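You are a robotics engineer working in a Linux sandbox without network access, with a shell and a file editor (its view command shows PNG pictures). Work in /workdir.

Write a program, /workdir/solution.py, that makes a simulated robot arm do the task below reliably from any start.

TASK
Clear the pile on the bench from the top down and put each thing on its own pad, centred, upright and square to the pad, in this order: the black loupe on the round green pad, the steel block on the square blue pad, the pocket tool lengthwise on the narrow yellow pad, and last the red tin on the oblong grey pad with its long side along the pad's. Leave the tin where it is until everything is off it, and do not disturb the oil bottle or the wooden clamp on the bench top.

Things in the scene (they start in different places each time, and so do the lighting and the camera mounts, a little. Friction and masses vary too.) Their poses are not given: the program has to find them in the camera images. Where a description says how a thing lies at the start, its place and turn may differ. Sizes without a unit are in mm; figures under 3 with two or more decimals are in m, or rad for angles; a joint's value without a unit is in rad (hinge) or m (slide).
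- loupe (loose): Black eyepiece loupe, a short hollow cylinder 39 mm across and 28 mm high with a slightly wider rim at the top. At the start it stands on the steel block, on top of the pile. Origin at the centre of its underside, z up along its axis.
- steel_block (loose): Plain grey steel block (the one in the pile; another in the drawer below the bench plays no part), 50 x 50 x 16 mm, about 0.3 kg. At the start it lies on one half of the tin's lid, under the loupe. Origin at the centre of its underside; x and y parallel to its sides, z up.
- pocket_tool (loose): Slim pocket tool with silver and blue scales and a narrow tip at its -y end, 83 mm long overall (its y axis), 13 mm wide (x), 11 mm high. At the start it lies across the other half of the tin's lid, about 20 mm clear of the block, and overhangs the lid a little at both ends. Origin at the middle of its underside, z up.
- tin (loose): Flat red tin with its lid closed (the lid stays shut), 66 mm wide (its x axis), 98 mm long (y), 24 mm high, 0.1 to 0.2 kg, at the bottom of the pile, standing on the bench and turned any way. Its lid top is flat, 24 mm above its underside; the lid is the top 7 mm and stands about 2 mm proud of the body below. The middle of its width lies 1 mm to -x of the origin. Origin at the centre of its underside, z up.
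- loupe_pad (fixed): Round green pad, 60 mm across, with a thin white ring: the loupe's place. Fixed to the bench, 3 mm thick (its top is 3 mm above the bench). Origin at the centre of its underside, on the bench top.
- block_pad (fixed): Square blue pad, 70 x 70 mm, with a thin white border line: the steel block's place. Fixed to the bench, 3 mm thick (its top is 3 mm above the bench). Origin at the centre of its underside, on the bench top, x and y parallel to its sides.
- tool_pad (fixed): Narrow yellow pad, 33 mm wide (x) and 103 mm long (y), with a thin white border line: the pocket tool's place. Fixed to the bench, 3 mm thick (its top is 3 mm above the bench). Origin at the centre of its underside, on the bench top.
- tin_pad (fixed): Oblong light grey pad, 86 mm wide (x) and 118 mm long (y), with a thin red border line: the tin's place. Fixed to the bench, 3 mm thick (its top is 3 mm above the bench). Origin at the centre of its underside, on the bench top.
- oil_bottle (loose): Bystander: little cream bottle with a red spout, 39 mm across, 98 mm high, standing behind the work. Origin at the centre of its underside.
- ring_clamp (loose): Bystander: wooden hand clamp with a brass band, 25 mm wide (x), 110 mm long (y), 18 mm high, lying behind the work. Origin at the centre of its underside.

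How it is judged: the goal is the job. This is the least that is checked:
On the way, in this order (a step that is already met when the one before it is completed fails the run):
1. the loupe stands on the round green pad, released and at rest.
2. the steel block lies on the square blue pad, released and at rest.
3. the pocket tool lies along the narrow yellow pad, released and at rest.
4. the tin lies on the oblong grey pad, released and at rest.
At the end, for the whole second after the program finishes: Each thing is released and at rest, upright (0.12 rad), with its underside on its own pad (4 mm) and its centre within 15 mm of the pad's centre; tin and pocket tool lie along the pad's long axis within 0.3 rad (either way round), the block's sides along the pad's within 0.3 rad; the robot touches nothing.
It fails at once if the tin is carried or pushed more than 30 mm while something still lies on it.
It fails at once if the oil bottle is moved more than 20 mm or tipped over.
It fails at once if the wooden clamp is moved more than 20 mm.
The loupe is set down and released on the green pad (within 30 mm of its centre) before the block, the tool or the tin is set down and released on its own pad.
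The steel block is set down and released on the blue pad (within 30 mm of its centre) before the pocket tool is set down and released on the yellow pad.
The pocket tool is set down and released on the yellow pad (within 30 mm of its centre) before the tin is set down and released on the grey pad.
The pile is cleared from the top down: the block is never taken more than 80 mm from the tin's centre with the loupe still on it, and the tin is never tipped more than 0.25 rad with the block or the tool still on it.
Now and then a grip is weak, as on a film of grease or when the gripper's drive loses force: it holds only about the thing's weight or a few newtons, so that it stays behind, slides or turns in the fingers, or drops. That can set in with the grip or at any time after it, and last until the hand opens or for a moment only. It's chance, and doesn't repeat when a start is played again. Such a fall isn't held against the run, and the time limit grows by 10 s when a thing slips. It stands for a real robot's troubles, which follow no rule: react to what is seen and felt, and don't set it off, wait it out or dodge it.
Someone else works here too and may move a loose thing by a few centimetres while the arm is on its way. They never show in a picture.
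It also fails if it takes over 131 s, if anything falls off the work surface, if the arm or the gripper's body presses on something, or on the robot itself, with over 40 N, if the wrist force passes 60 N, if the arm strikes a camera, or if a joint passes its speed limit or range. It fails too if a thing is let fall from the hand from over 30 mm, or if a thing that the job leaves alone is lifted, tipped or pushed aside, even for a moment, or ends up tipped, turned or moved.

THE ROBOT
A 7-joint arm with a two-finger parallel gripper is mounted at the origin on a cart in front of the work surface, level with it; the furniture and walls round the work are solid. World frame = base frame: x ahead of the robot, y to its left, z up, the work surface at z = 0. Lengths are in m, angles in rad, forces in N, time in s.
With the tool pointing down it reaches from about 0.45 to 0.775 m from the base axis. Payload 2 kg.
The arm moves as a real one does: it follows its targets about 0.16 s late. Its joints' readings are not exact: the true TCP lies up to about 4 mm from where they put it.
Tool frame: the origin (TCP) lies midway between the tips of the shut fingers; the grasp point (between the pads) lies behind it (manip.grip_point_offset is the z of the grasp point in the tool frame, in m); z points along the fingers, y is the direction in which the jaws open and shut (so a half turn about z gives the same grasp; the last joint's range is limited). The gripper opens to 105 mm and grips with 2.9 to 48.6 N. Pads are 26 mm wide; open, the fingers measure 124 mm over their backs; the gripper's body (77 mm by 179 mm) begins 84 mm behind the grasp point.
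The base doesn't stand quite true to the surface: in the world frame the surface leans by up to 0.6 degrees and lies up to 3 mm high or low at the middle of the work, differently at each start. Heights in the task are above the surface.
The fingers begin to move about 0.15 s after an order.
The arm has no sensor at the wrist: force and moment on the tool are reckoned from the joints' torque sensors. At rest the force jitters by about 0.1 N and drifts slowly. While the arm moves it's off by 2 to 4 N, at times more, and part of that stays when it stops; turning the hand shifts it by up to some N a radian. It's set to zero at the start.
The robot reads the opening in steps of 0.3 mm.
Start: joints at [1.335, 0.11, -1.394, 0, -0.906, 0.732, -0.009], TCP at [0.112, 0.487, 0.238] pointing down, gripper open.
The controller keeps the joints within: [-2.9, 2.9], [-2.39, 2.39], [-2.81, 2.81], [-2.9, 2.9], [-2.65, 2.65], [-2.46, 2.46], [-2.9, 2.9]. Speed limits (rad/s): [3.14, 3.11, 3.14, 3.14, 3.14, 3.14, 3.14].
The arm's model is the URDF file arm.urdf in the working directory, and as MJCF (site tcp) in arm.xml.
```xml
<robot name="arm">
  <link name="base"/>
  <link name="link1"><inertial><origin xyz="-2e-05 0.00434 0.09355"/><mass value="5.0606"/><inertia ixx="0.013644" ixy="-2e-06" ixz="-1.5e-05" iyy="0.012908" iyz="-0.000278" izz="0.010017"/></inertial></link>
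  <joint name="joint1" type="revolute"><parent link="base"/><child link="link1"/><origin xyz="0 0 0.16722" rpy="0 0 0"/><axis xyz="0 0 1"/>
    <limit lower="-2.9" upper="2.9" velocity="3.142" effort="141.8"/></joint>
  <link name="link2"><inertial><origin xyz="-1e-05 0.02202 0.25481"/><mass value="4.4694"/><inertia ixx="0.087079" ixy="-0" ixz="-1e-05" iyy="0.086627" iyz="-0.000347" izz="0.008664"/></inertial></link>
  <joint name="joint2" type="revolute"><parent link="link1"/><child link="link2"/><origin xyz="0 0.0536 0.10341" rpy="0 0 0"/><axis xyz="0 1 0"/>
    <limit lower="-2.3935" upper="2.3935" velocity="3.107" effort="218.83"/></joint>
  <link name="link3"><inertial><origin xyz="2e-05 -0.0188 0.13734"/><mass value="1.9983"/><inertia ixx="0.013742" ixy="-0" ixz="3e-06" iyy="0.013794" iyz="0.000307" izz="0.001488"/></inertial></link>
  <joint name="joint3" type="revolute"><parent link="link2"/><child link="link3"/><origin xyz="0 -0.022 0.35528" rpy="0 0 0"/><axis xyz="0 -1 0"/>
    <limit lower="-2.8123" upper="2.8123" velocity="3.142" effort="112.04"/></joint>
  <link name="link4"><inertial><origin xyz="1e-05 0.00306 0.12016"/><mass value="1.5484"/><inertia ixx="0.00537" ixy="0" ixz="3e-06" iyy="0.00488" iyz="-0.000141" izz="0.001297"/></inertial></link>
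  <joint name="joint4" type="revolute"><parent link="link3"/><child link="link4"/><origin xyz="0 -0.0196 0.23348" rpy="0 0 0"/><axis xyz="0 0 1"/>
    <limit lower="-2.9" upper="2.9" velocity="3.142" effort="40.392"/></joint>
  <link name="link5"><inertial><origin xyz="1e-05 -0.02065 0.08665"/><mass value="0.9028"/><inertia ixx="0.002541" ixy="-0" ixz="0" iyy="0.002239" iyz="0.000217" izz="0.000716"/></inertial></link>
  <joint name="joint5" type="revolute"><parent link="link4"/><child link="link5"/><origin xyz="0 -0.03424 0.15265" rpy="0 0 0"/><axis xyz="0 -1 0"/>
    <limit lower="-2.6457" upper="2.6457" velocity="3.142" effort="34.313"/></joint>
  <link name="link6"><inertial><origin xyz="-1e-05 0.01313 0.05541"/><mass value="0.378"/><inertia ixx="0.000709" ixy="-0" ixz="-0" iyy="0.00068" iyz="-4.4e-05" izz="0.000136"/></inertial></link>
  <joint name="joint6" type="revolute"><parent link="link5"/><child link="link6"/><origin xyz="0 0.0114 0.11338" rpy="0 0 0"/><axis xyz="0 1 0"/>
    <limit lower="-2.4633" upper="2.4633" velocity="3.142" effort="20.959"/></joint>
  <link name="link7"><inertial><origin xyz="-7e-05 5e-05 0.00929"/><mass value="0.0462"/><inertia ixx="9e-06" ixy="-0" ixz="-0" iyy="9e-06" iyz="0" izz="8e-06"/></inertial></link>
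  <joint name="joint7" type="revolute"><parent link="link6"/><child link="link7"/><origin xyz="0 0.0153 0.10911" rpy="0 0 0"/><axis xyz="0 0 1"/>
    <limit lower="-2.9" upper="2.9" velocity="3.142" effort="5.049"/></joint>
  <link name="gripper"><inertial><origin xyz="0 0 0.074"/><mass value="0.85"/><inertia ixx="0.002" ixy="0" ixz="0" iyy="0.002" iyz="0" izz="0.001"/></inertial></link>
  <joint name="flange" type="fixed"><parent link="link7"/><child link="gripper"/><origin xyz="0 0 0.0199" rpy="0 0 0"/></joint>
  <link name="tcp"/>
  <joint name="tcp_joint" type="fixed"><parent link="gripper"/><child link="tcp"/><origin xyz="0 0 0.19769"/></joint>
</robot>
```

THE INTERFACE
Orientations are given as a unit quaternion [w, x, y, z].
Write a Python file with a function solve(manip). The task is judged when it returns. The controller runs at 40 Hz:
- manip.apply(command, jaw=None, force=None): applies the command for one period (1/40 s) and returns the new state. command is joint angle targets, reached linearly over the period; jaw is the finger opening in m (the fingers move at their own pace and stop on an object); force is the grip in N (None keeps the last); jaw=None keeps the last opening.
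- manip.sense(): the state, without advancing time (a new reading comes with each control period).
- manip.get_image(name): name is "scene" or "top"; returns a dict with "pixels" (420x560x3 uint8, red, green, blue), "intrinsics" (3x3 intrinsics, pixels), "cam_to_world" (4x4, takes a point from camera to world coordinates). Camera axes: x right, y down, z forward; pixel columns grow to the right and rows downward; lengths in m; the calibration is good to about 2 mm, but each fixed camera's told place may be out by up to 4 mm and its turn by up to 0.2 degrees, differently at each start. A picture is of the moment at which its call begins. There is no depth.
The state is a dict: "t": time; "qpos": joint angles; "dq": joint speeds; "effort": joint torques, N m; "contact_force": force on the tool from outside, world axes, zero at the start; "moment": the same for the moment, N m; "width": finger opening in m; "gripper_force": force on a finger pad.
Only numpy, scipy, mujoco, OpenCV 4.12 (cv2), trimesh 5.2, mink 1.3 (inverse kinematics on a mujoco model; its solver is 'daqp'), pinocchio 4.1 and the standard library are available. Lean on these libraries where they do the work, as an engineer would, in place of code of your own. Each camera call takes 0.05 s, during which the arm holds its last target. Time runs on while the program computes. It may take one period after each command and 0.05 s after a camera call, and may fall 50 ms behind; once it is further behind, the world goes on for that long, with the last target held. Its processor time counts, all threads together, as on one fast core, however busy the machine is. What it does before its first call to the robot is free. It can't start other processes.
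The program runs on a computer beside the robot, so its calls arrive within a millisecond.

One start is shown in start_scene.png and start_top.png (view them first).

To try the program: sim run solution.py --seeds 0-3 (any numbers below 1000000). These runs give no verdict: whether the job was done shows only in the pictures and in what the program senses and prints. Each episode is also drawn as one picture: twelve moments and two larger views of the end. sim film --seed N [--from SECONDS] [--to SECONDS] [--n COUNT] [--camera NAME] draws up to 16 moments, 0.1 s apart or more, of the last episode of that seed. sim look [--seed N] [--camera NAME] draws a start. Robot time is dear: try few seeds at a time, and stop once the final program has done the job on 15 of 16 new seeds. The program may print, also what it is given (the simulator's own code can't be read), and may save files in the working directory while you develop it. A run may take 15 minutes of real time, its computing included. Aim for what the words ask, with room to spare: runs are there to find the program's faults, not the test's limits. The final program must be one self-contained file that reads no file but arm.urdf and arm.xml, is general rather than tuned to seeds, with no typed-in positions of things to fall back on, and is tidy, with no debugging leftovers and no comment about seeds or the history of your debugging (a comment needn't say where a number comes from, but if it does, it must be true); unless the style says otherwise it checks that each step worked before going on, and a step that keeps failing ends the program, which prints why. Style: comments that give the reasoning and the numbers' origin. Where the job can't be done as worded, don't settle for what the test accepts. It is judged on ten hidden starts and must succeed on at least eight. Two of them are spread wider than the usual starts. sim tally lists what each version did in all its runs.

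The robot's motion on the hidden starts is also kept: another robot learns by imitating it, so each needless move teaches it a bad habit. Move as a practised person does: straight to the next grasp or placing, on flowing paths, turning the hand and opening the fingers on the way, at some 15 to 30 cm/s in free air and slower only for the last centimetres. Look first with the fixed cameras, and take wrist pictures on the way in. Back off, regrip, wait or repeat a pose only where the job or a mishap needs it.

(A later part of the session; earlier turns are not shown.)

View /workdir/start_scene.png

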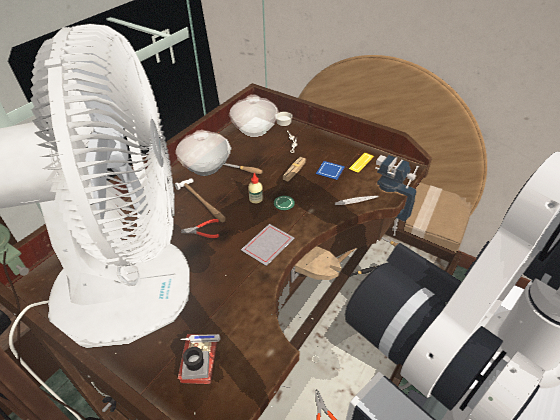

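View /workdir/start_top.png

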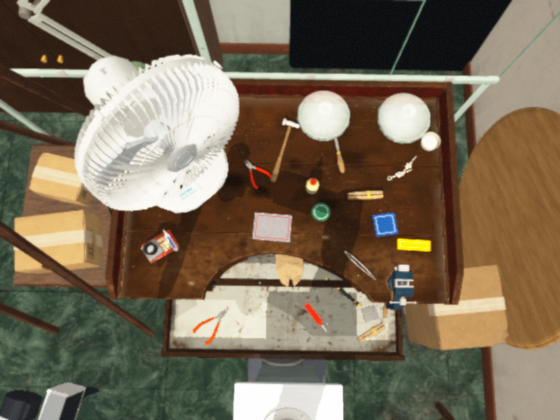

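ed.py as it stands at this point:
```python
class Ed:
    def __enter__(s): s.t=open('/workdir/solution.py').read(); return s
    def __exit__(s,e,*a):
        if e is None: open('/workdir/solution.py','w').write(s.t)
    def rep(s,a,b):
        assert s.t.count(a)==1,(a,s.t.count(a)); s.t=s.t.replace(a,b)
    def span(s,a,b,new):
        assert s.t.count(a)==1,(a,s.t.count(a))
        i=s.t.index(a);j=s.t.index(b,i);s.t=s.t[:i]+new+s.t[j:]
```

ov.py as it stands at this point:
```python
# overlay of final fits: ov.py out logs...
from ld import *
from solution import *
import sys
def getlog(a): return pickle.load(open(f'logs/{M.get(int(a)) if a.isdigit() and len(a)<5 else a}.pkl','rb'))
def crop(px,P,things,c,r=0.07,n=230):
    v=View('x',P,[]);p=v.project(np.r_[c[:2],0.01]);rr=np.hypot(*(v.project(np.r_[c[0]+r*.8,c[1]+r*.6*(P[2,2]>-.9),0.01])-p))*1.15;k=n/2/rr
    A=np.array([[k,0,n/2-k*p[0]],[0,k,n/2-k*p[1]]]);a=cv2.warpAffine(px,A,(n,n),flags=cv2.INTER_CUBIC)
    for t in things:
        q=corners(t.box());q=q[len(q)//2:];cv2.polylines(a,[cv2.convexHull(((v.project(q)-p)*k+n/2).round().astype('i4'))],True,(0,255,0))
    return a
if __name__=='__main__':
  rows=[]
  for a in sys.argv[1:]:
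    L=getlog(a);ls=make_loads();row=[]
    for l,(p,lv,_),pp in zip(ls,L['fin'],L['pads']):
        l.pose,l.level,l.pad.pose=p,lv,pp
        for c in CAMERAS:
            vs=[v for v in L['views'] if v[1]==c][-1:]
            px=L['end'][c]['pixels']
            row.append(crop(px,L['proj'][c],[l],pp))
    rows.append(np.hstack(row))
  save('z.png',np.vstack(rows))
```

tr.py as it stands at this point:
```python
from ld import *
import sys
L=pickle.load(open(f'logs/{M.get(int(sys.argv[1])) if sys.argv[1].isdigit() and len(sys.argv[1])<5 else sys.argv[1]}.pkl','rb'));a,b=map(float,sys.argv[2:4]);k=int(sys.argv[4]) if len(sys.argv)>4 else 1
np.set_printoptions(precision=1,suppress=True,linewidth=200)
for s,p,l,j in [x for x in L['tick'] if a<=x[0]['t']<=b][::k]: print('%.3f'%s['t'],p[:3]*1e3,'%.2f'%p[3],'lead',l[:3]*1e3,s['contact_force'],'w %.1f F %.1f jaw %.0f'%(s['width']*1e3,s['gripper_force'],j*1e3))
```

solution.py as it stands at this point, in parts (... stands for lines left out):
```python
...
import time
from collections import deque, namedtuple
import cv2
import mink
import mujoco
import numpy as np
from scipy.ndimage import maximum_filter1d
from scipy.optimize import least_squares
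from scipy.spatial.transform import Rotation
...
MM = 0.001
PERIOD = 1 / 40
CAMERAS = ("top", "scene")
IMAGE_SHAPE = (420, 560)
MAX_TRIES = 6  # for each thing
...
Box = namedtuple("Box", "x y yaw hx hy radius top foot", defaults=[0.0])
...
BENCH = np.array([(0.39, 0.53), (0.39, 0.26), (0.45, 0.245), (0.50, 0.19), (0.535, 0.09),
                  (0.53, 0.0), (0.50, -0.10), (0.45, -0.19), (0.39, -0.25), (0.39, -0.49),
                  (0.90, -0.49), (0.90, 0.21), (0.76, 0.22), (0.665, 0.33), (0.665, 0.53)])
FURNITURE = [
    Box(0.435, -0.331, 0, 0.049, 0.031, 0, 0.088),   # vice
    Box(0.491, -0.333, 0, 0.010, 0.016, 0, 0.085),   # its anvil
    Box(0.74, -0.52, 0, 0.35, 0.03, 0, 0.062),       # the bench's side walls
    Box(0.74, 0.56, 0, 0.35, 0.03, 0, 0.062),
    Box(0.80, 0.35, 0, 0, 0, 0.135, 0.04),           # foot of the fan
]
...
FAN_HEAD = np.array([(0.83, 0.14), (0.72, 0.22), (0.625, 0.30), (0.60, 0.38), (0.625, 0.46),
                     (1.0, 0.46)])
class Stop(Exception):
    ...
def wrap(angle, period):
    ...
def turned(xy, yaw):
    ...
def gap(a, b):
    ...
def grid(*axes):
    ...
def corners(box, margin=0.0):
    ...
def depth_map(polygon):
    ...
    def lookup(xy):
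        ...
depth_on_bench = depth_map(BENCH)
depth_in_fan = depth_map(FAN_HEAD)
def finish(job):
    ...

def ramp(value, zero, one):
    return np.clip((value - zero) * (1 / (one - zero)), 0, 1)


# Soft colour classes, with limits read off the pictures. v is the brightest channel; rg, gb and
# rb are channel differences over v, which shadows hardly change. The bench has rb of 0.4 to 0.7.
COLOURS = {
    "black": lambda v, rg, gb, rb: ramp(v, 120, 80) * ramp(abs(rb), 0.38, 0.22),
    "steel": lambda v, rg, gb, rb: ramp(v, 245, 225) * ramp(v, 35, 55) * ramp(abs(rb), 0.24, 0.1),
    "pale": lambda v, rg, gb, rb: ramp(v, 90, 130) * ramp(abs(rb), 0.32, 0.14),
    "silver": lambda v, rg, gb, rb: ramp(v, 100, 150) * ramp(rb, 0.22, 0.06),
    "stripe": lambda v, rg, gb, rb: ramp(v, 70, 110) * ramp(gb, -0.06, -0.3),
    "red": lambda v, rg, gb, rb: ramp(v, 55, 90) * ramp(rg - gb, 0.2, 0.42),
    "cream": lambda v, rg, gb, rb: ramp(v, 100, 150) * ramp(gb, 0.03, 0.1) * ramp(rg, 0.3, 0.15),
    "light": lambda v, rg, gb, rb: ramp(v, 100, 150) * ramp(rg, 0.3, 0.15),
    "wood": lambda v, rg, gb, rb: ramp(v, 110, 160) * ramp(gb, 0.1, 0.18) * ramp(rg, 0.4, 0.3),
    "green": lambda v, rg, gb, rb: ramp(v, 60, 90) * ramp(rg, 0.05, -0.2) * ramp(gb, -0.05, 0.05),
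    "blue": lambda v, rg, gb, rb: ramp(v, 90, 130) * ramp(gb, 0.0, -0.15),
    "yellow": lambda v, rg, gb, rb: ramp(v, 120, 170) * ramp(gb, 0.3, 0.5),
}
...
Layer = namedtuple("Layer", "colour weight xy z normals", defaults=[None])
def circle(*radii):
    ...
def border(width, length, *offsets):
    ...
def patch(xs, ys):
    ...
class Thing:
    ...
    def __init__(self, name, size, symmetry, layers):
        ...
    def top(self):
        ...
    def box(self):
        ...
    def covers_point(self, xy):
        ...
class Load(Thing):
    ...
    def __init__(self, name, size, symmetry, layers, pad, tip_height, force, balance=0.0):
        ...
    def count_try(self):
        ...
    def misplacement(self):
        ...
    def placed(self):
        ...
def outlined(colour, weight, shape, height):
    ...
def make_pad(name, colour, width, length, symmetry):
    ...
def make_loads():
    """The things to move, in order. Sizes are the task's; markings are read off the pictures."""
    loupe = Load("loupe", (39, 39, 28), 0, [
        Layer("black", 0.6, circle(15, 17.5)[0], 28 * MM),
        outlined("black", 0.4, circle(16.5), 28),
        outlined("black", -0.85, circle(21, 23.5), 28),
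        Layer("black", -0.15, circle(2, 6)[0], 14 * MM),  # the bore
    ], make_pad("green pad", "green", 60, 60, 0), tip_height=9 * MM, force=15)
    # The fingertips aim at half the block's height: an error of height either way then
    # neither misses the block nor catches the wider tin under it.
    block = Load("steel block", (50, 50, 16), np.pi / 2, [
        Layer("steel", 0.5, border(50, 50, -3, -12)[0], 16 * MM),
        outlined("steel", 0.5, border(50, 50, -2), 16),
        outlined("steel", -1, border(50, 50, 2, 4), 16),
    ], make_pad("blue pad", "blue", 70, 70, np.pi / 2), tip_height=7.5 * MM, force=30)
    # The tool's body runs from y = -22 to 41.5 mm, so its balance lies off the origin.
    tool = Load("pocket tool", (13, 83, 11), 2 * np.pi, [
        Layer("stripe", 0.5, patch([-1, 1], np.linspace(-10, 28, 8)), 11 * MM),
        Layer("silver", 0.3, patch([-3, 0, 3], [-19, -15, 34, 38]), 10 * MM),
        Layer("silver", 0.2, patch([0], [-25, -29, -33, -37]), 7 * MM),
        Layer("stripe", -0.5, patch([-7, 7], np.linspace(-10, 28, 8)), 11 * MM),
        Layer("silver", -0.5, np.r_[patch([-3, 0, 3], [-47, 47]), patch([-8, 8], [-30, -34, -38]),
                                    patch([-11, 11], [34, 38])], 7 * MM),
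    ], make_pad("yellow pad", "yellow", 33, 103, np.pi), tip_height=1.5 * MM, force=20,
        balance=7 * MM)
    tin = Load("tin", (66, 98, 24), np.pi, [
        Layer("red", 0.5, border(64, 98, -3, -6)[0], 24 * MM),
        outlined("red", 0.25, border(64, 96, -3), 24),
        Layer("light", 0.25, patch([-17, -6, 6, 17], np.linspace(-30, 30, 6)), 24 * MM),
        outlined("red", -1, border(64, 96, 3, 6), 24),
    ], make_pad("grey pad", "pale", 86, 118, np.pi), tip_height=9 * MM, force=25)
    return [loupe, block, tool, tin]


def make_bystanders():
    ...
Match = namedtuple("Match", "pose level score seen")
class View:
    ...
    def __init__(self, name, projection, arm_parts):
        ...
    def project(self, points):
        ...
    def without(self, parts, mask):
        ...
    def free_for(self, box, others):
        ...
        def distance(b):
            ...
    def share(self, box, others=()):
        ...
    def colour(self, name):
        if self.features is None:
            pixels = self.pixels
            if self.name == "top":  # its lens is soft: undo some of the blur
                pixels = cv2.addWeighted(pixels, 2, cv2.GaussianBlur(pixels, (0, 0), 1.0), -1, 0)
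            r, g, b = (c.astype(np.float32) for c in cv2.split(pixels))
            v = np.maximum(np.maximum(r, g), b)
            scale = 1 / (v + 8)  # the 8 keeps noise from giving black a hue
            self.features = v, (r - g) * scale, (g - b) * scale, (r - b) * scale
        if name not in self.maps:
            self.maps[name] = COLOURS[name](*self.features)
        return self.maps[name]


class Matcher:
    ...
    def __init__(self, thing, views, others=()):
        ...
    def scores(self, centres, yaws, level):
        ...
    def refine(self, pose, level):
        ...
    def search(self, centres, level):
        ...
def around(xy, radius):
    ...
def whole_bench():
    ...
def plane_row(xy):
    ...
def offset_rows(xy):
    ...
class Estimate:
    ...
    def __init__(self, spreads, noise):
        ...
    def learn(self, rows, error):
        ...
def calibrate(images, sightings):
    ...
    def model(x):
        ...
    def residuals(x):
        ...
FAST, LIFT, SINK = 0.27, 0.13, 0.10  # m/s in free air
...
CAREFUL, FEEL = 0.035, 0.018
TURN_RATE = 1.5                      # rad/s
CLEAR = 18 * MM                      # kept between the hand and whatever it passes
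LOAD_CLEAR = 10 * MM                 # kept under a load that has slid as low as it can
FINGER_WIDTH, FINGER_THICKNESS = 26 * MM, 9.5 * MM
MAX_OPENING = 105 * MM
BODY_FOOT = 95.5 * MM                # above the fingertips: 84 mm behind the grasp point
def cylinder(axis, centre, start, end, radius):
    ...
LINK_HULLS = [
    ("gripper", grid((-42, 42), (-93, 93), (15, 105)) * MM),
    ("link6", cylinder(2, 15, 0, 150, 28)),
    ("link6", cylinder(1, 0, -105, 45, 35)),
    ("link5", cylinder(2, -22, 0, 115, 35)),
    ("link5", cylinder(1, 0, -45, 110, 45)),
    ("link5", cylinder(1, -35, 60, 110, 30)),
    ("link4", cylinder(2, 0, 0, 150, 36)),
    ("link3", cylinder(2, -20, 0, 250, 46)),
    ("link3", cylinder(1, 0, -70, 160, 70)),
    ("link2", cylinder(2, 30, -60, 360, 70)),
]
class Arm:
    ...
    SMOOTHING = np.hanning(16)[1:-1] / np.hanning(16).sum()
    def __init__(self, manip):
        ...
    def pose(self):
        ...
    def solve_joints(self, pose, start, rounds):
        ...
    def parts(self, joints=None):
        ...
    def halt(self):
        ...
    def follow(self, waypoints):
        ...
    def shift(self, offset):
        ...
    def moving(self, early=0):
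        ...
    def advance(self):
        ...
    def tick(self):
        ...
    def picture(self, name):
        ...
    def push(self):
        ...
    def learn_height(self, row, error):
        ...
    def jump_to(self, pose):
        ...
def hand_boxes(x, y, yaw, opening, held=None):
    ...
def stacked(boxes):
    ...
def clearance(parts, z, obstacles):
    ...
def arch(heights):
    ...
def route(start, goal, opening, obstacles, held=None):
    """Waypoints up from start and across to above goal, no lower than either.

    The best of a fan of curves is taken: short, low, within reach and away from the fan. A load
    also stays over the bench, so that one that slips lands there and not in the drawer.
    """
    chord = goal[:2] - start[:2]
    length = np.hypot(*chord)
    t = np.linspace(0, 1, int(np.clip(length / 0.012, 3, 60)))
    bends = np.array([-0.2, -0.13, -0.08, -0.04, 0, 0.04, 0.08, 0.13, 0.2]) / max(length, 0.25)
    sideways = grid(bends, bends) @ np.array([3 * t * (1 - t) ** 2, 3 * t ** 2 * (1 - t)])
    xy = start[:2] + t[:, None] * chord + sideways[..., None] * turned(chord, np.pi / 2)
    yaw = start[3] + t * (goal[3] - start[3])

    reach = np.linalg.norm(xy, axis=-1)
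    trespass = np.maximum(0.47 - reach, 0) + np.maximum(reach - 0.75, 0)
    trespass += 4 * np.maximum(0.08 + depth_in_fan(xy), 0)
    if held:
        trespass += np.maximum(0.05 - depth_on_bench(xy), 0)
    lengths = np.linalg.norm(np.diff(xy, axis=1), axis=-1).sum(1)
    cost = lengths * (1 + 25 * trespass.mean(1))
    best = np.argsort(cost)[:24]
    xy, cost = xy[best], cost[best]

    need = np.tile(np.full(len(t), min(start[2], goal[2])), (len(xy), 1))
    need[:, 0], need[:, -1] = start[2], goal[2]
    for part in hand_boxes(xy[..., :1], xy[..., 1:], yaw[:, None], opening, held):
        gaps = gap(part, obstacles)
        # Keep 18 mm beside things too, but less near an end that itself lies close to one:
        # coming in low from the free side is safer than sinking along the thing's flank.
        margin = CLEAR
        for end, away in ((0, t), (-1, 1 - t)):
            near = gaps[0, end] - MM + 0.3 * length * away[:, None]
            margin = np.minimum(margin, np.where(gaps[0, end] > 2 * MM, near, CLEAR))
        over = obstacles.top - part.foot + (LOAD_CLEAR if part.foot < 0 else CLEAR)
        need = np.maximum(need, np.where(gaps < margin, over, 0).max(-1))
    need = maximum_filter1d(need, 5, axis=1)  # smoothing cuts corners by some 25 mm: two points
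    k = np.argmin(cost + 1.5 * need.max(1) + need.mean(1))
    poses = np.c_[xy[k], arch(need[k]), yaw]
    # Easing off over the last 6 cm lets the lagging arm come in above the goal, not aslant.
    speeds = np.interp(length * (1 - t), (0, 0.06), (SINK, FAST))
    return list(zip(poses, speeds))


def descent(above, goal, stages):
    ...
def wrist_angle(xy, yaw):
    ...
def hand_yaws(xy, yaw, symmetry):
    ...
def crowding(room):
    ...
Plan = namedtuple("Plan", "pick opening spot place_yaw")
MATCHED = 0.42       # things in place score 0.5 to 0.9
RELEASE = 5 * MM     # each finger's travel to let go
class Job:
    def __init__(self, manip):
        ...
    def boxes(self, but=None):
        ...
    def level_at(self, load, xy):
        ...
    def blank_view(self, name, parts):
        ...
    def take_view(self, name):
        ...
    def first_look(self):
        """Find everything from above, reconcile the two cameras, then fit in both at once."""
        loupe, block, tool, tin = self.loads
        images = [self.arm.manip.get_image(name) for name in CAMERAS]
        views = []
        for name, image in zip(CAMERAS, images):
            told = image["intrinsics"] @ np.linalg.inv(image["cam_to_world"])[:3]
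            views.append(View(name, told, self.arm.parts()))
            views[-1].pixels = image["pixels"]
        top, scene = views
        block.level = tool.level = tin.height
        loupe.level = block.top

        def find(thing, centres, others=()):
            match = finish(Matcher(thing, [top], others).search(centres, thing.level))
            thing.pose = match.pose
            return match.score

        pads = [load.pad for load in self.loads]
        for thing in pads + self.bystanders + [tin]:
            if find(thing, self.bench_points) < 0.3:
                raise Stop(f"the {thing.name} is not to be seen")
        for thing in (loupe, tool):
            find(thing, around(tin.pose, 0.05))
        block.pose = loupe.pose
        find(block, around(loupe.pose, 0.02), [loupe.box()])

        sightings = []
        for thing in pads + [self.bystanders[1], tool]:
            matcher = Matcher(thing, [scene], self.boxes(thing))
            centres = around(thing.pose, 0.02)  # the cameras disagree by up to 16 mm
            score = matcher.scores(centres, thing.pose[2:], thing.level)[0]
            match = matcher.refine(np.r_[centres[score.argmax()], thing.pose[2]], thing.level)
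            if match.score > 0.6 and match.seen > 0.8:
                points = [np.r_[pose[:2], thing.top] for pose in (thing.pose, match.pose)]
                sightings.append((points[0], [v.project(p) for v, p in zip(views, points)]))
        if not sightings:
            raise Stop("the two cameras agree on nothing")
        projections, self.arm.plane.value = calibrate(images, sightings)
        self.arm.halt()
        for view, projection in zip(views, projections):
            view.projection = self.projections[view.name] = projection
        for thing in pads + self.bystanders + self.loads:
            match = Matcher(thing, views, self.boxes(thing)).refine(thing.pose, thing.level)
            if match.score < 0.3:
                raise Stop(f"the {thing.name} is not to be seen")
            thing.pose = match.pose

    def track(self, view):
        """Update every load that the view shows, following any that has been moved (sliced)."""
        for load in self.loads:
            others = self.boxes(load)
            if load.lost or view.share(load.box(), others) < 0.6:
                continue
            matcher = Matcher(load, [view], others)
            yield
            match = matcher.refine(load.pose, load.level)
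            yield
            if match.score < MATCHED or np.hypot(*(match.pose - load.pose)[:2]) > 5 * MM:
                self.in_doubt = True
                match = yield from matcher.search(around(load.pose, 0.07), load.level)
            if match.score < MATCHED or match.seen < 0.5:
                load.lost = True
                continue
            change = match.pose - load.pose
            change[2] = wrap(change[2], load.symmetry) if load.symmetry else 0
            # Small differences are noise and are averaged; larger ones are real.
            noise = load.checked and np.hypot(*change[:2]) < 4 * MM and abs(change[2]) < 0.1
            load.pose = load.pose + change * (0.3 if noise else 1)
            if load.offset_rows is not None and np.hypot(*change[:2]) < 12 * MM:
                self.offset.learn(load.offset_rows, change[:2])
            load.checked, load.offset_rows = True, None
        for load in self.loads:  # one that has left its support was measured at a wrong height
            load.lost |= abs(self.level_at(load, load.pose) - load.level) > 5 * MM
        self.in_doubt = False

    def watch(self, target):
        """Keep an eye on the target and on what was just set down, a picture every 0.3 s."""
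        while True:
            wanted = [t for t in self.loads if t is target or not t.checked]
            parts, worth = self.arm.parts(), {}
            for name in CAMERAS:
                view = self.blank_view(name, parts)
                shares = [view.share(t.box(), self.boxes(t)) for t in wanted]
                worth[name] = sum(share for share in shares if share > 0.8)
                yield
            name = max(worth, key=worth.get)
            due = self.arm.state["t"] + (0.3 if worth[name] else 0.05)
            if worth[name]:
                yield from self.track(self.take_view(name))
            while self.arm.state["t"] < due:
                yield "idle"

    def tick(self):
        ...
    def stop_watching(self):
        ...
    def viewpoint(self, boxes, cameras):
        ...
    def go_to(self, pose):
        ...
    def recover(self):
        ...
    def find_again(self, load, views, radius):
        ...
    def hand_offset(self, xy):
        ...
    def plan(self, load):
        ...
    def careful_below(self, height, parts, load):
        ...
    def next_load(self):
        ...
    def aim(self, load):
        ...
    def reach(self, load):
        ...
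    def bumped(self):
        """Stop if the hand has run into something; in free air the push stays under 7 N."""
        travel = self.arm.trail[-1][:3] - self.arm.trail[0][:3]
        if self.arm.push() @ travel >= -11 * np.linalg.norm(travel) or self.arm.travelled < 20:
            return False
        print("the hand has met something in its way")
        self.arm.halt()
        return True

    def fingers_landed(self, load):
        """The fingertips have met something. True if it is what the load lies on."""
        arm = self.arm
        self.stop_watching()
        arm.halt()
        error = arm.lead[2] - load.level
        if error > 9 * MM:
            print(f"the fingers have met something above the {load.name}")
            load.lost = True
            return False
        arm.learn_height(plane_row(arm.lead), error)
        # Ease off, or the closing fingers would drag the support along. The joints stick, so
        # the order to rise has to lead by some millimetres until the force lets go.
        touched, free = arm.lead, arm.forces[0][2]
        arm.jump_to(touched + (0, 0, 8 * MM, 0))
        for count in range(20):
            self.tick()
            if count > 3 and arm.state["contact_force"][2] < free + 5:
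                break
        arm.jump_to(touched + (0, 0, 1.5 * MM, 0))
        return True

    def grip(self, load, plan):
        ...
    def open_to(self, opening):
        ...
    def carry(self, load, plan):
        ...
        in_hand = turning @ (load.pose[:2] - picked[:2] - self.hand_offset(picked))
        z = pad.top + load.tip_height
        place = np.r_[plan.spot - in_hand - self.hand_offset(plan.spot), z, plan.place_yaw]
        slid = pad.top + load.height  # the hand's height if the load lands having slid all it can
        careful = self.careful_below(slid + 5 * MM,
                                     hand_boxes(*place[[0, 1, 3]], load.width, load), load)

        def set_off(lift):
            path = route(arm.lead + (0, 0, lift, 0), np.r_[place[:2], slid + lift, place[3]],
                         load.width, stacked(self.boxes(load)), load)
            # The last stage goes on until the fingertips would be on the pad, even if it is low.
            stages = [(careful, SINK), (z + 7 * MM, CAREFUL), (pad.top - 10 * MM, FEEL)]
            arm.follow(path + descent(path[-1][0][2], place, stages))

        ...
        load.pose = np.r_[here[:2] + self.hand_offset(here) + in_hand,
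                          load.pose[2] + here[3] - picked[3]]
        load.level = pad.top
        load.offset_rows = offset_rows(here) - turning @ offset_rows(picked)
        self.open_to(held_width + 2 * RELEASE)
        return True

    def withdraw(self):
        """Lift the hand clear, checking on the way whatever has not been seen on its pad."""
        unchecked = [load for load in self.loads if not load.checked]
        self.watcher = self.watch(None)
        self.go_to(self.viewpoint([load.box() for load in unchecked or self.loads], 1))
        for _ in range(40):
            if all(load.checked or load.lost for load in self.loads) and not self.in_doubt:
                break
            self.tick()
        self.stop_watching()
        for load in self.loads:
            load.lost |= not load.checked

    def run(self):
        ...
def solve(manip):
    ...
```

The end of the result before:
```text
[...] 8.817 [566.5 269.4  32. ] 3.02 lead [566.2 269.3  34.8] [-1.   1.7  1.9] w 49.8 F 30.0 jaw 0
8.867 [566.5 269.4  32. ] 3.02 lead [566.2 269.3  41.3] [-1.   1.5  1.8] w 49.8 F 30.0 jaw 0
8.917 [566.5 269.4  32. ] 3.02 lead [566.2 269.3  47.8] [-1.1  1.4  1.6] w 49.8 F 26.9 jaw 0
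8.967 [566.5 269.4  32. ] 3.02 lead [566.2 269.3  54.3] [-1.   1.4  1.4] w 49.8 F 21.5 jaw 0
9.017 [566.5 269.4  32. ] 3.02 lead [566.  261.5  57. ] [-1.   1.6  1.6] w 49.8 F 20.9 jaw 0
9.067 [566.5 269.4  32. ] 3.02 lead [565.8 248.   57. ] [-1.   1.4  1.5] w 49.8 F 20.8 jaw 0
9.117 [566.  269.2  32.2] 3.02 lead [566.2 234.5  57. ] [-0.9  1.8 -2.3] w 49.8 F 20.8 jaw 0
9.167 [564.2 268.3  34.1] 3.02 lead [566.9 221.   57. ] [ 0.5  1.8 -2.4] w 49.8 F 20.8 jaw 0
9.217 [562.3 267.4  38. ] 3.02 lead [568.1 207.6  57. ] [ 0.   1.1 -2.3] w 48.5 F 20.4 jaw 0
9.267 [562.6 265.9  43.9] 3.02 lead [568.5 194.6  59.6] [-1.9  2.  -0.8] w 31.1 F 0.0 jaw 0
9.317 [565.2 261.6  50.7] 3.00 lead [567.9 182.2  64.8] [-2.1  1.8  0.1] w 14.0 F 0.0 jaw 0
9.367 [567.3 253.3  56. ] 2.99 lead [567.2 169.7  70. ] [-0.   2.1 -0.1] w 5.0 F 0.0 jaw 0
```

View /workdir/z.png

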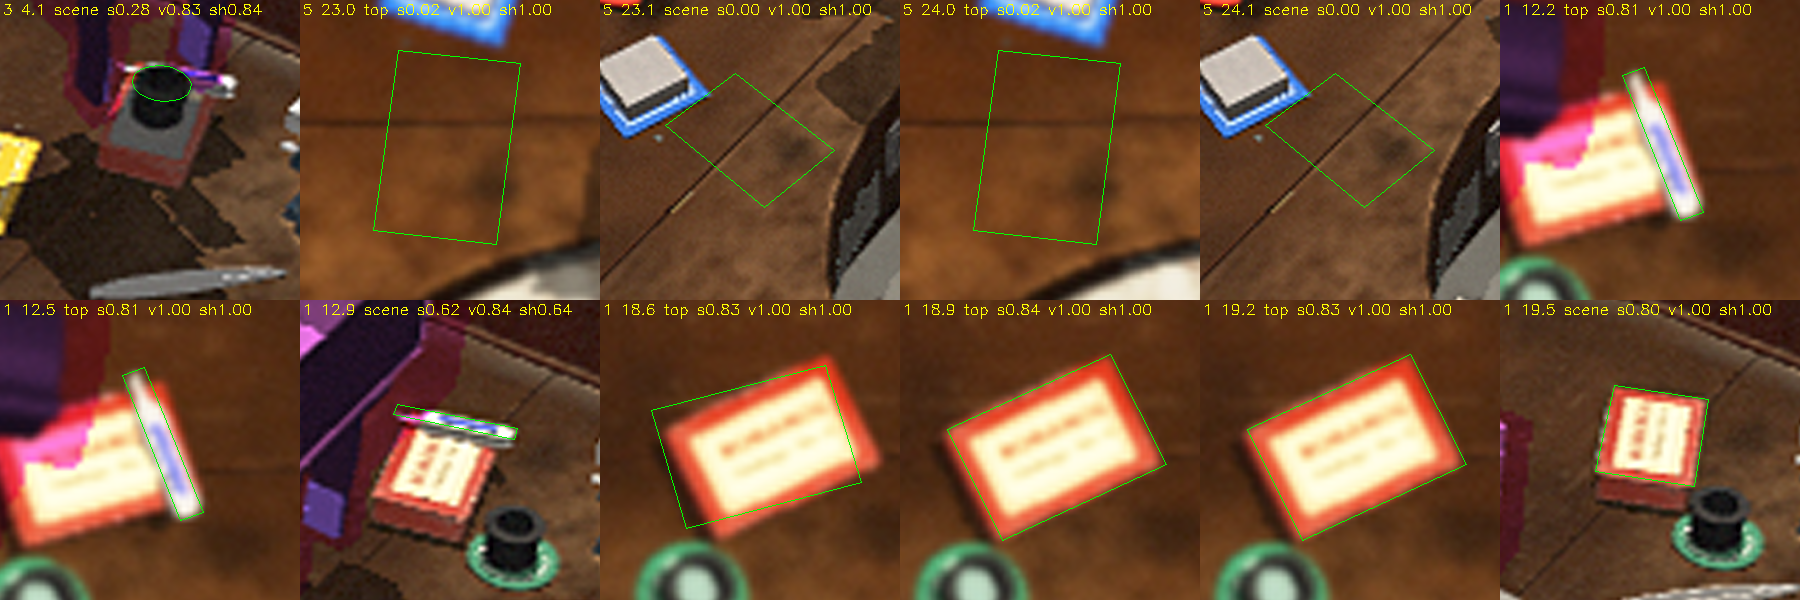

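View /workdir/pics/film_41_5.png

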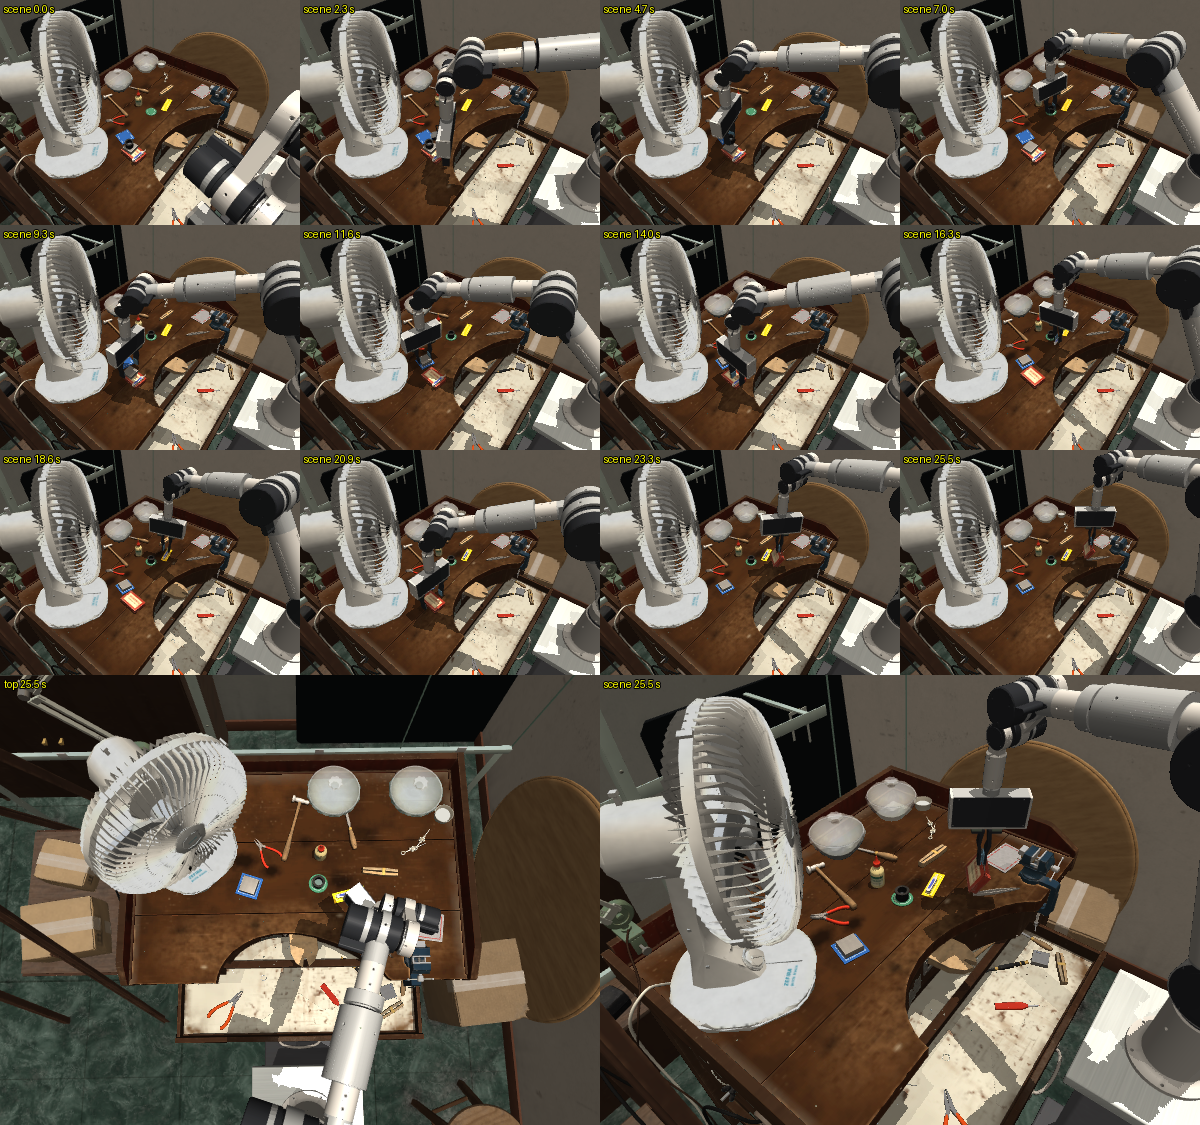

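```bash
cd /workdir; python - <<'E'
from ed import Ed
import re
with Ed() as e:
    e.t=e.t.replace('lambda v, rg, gb, rb:','lambda p:')
    a=e.t.index('COLOURS = {');b=e.t.index('}',a)
    e.t=e.t[:a]+re.sub(r'\b(v|rg|gb|rb)\b',r'p.\1',e.t[a:b])+e.t[b:]
    e.rep('"black": lambda p: ramp(p.v, 120, 80)','"black": lambda p: ramp(p.v * p.gain, 120, 80)')
    e.rep('COLOURS = {','Features = namedtuple("Features", "v rg gb rb gain")\nCOLOURS = {')
    e.rep('''            self.features = v, (r - g) * scale, (g - b) * scale, (r - b) * scale
''','''            gain = 1.0 if self.name == "top" else 1.4  # dark things show darker in the scene camera
            self.features = Features(v, (r - g) * scale, (g - b) * scale, (r - b) * scale, gain)
''')
    e.rep('COLOURS[name](*self.features)','COLOURS[name](self.features)')
    e.rep('tip_height=1.5 * MM','tip_height=2 * MM')
    e.rep('''count > 3 and arm.state["contact_force"][2] < free + 5:''','''arm.state["contact_force"][2] < free + 1.5:''')
    e.rep('for count in range(20)','for _ in range(30)')
    e.rep('touched + (0, 0, 1.5 * MM, 0)','touched + (0, 0, 2 * MM, 0)')
    e.rep('''    poses = np.c_[xy[k], arch(need[k]), yaw]
    # Easing off over the last 6 cm lets the lagging arm come in above the goal, not aslant.
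    speeds = np.interp(length * (1 - t), (0, 0.06), (SINK, FAST))
    return list(zip(poses, speeds))''','''    heights = arch(need[k])
    if held:  # a load comes down on a slope of 1 in 5 where it can, to have less far to fall
        heights = np.minimum(heights, (need[k] - 0.2 * length * np.abs(t - t[:, None])).max(1))
    # Easing in and out over 4 and 6 cm lets the lagging arm leave and arrive upright, not aslant.
    speeds = np.minimum(np.interp(length * t, (0, 0.04), (LIFT, FAST)),
                        np.interp(length * (1 - t), (0, 0.06), (SINK, FAST)))
    return list(zip(np.c_[xy[k], heights, yaw], speeds))''')
    e.span('        def set_off(lift)','        arm.halt()\n        error = (here[2] - pad.top)','''        def set_off(height, extra):
            """Straight up first: a load that stays behind is then not dragged over as well."""
            path = route(np.r_[arm.lead[:2], height + extra, arm.lead[3]],
                         np.r_[place[:2], slid + extra, place[3]],
                         load.width, stacked(self.boxes(load)), load)
            # The last stage goes on until the fingertips would be on the pad, even if it is low.
            stages = [(careful, SINK), (z + 7 * MM, CAREFUL), (pad.top - 10 * MM, FEEL)]
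            arm.follow(path + descent(path[-1][0][2], place, stages))

        set_off(load.top, LOAD_CLEAR)
        load.checked, bumps = False, 0
        while True:
            self.tick()
            here = arm.pose()
            if arm.state["width"] < held_width - 4 * MM:
                print(f"the {load.name} has slipped out of the fingers")
                self.give_up(load)
                return True
            # A sound grip reads within a few percent of the ordered force.
            weak = arm.state["gripper_force"] < 0.9 * load.force
            if weak and np.linalg.norm((here - picked)[:3]) < 1.5 * MM:
                print(f"the grip on the {load.name} is weak")
                arm.halt()
                arm.jump_to(gripped)
                self.open_to(held_width + 2 * RELEASE)
                return False
            over_pad = np.hypot(*(here - place)[:2]) < 6 * MM and here[2] < slid + 10 * MM
            if over_pad and arm.push()[2] > 5.5:
                break
            if not over_pad and self.bumped():
                bumps += 1
                if bumps > 2:
                    raise Stop(f"the way to the {pad.name} is blocked")
                set_off(here[2], 25 * MM)
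            if not arm.moving():
                raise Stop(f"the {load.name} does not meet the {pad.name}")
''')
    e.rep('''    def withdraw(self):''','''    def give_up(self, load):
        """After a slip: come to rest, and if the fingers still pinch the load, put it down."""
        arm = self.arm
        load.pose, load.lost = np.r_[arm.pose()[:2], load.pose[2]], True
        arm.follow([])
        for _ in range(16):
            self.tick()
        if arm.state["gripper_force"] > 2:
            arm.follow(descent(np.inf, arm.lead, [(5 * MM, CAREFUL)]))
            while arm.moving() and arm.push()[2] < 5.5:
                self.tick()
            arm.halt()
            load.pose[:2] = arm.lead[:2]
            self.open_to(load.width + 2 * RELEASE)

    def withdraw(self):''')
    e.span('    def track(self, view)','            change = match.pose','''    def track(self, view):
        """Update every load that the view shows, following any that has been moved (sliced)."""
        for load in self.loads:
            others = self.boxes(load)
            if load.lost or not self.shows(view, load):
                continue
            matcher = Matcher(load, [view], others)
            yield
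            match = matcher.refine(load.pose, load.level)
            yield
            if match.score < MATCHED or np.hypot(*(match.pose - load.pose)[:2]) > 5 * MM:
                self.in_doubt = True
                found = yield from matcher.search(around(load.pose, 0.07), load.level)
                if found.score > match.score + 0.1 and found.seen > 0.5:
                    match = found
            if match.score < MATCHED:
                # A middling score proves nothing: the edge of the arm's shadow does that too.
                load.lost = match.score < MATCHED / 2
                continue
''')
    e.rep('''    def track(self, view)''','''    def shows(self, view, load):
        """Whether the view is good for measuring the load: the arm aside, and enough of it bare."""
        box = load.box()
        return view.share(box, FURNITURE) > 0.85 and view.share(box, self.boxes(load)) > 0.35

    def track(self, view)''')
    e.rep('''                shares = [view.share(t.box(), self.boxes(t)) for t in wanted]
                worth[name] = sum(share for share in shares if share > 0.8)
''','''                worth[name] = sum(self.shows(view, load) for load in wanted)
''')
E
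cat > st.py <<'E'
from ov import *
import glob
S={};P=[]
for f in sorted(glob.glob('logs/*.pkl')):
    L=pickle.load(open(f,'rb'))
    if len(L['tick'])<100: continue
    F=np.array([s['contact_force'] for s,*_ in L['tick']]);Z=np.array([p[2] for s,p,*_ in L['tick']])
    pu=np.array([F[i]-F[i-9:i-4].mean(0) for i in range(9,len(F))]);hi=np.array([Z[max(0,i-20):i+3].min()>0.033 and Z[i]>.053 for i in range(9,len(F))])
    ev=[];prev=False
    for (s,p,l,j),(s0,*_) in zip(L['tick'][4:],L['tick']):
        w=j==0 and s0['gripper_force']>14 and min(abs(s['gripper_force']/x-1) for x in(15,20,25,30))>.03 
        if w and not prev: ev.append('%.1f:%.1f'%(s['t'],s['gripper_force']))
        prev=w
    print(f,'push',np.round(abs(pu[hi]).max(0),1),ev)
    ls=make_loads()
    for t,n,px,Pr,free,sn in L['views']:
        for l,(p,lv,_) in zip(ls,sn): l.pose,l.level=p,lv
        v=View(n,Pr,[]);v.free=free;v.pixels=px
        for l,x in zip(ls,sn):
            o=[k.box() for k in ls if k is not l]+FURNITURE
            if x[2] or v.share(l.box(),FURNITURE)<=.85 or v.share(l.box(),o)<=.35: continue
            m=Matcher(l,[v],o).refine(l.pose,l.level);S.setdefault((l.name,n,'cov' if v.share(l.box(),o)<.8 else 'pile' if l.level>.01 else 'low'),[]).append((round(float(m.score),2),f[5:11],round(t,1)))
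for k in sorted(S): a=sorted(S[k]);print(k,len(a),a[len(a)//2][0],a[:3])
E
python st.py; python t2.py | grep loupe; python tr.py 14 30.8 31.6 3
```

```text
logs/2fc144.pkl push [3.  2.9 3.4] ['8.9:26.9', '9.2:0.0', '22.7:11.2']
logs/3d072b.pkl push [2.8 2.6 3. ] []
logs/494648.pkl push [3.  2.6 2.7] ['18.3:22.8']
logs/5771a9.pkl push [3.3 3.1 2.9] ['19.3:26.6', '23.3:24.2']
logs/9ebdc5.pkl push [3.  2.4 3.2] ['4.9:8.4']
logs/b36cde.pkl push [2.3 3.  2.6] ['14.9:20.6', '17.7:22.0', '21.3:22.9', '21.9:22.7', '22.1:19.1', '22.2:19.3', '22.3:36.7']
logs/e715f9.pkl push [2.7 3.5 2.5] []
('loupe', 'scene', 'low') 25 0.46 [(0.34, '5771a9', 10.0), (0.34, '5771a9', 14.4), (0.36, '2fc144', 34.4)]
('loupe', 'scene', 'pile') 6 0.52 [(0.46, '494648', 4.1), (0.5, '3d072b', 6.6), (0.51, '3d072b', 11.6)]
('loupe', 'top', 'low') 46 0.75 [(0.58, '2fc144', 19.8), (0.66, '9ebdc5', 18.5), (0.67, '9ebdc5', 18.8)]
('loupe', 'top', 'pile') 78 0.72 [(0.67, 'b36cde', 0.4), (0.67, 'b36cde', 1.1), (0.67, 'b36cde', 1.4)]
('pocket tool', 'scene', 'cov') 6 0.72 [(0.71, '3d072b', 8.1), (0.72, '3d072b', 5.7), (0.72, '3d072b', 10.6)]
('pocket tool', 'scene', 'low') 15 0.8 [(0.64, '9ebdc5', 20.3), (0.79, '2fc144', 29.2), (0.79, 'b36cde', 19.9)]
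('pocket tool', 'scene', 'pile') 18 0.87 [(0.77, '5771a9', 14.4), (0.79, '2fc144', 20.4), (0.85, 'b36cde', 12.0)]
('pocket tool', 'top', 'low') 6 0.82 [(0.74, '494648', 19.8), (0.8, 'b36cde', 19.2), (0.81, '5771a9', 21.1)]
('pocket tool', 'top', 'pile') 125 0.82 [(0.76, '9ebdc5', 0.3), (0.77, '5771a9', 13.2), (0.78, '5771a9', 13.5)]
('steel block', 'scene', 'cov') 13 0.65 [(0.61, '494648', 4.4), (0.62, '3d072b', 18.1), (0.63, '3d072b', 8.1)]
('steel block', 'scene', 'low') 16 0.69 [(0.62, 'b36cde', 19.6), (0.64, 'b36cde', 23.1), (0.64, 'b36cde', 24.1)]
('steel block', 'scene', 'pile') 11 0.82 [(0.72, '5771a9', 10.0), (0.73, '5771a9', 9.7), (0.75, 'b36cde', 8.4)]
('steel block', 'top', 'cov') 83 0.56 [(0.42, 'b36cde', 0.8), (0.43, 'b36cde', 0.5), (0.43, 'b36cde', 1.1)]
('steel block', 'top', 'low') 25 0.66 [(0.45, 'b36cde', 18.0), (0.48, 'b36cde', 18.3), (0.54, 'b36cde', 18.6)]
('steel block', 'top', 'pile') 23 0.72 [(0.48, 'b36cde', 7.2), (0.48, 'b36cde', 7.5), (0.51, 'b36cde', 8.1)]
('tin', 'scene', 'cov') 11 0.71 [(0.61, '2fc144', 11.8), (0.66, '2fc144', 7.4), (0.69, '2fc144', 6.5)]
('tin', 'scene', 'low') 20 0.78 [(0.59, 'e715f9', 26.8), (0.62, '5771a9', 26.5), (0.66, '2fc144', 29.5)]
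('tin', 'top', 'cov') 107 0.76 [(0.73, '9ebdc5', 0.3), (0.73, '9ebdc5', 0.4), (0.73, '9ebdc5', 0.7)]
('tin', 'top', 'low') 48 0.81 [(0.73, '5771a9', 20.5), (0.74, '5771a9', 20.2), (0.74, '9ebdc5', 18.5)]
loupe [0.7  0.28 0.  ] [1.85 0.82 0.  ] [4.53 2.56 0.  ] [0.52 0.32] [0.72 0.47]
30.800 [567.3 289.2   9.3] 0.04 lead [567.3 289.2   9. ] [ 1.2  1.3 -0. ] w 79.0 F 0.0 jaw 0
30.875 [567.3 289.3   9.2] 0.04 lead [567.3 289.2   9. ] [1.6 1.8 0.4] w 66.2 F 0.0 jaw 0
30.950 [567.4 289.3   9.2] 0.04 lead [567.3 289.2   9. ] [1.1 0.8 0.3] w 63.8 F 25.0 jaw 0
31.025 [567.5 289.3   9.2] 0.04 lead [567.3 289.2  18.8] [1.2 0.8 0.3] w 63.8 F 25.0 jaw 0
31.100 [567.5 289.3   9.2] 0.04 lead [567.3 289.2  28.5] [1.1 0.9 0.3] w 63.8 F 25.0 jaw 0
31.175 [567.4 289.3   9.2] 0.04 lead [567.3 289.2  38.3] [1.1 0.9 0.3] w 63.8 F 25.0 jaw 0
31.250 [567.4 289.3   9.2] 0.04 lead [567.3 289.2  48. ] [ 1.9  1.6 -2.1] w 63.8 F 25.0 jaw 0
31.325 [565.1 288.1  11.8] 0.04 lead [567.3 289.2  57.8] [ 0.6  0.8 -4.6] w 63.8 F 25.0 jaw 0
31.400 [563.6 287.4  19.9] 0.04 lead [565.8 284.2  65. ] [ 0.   1.2 -3.3] w 63.8 F 25.0 jaw 0
31.475 [565.3 288.2  31.9] 0.04 lead [560.9 264.6  65. ] [ 0.3  1.2 -2.3] w 63.1 F 25.1 jaw 0
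31.550 [566.9 289.   44. ] 0.04 lead [558.8 244.5  65. ] [ 0.1  2.9 -1.6] w 63.1 F 25.1 jaw 0
```

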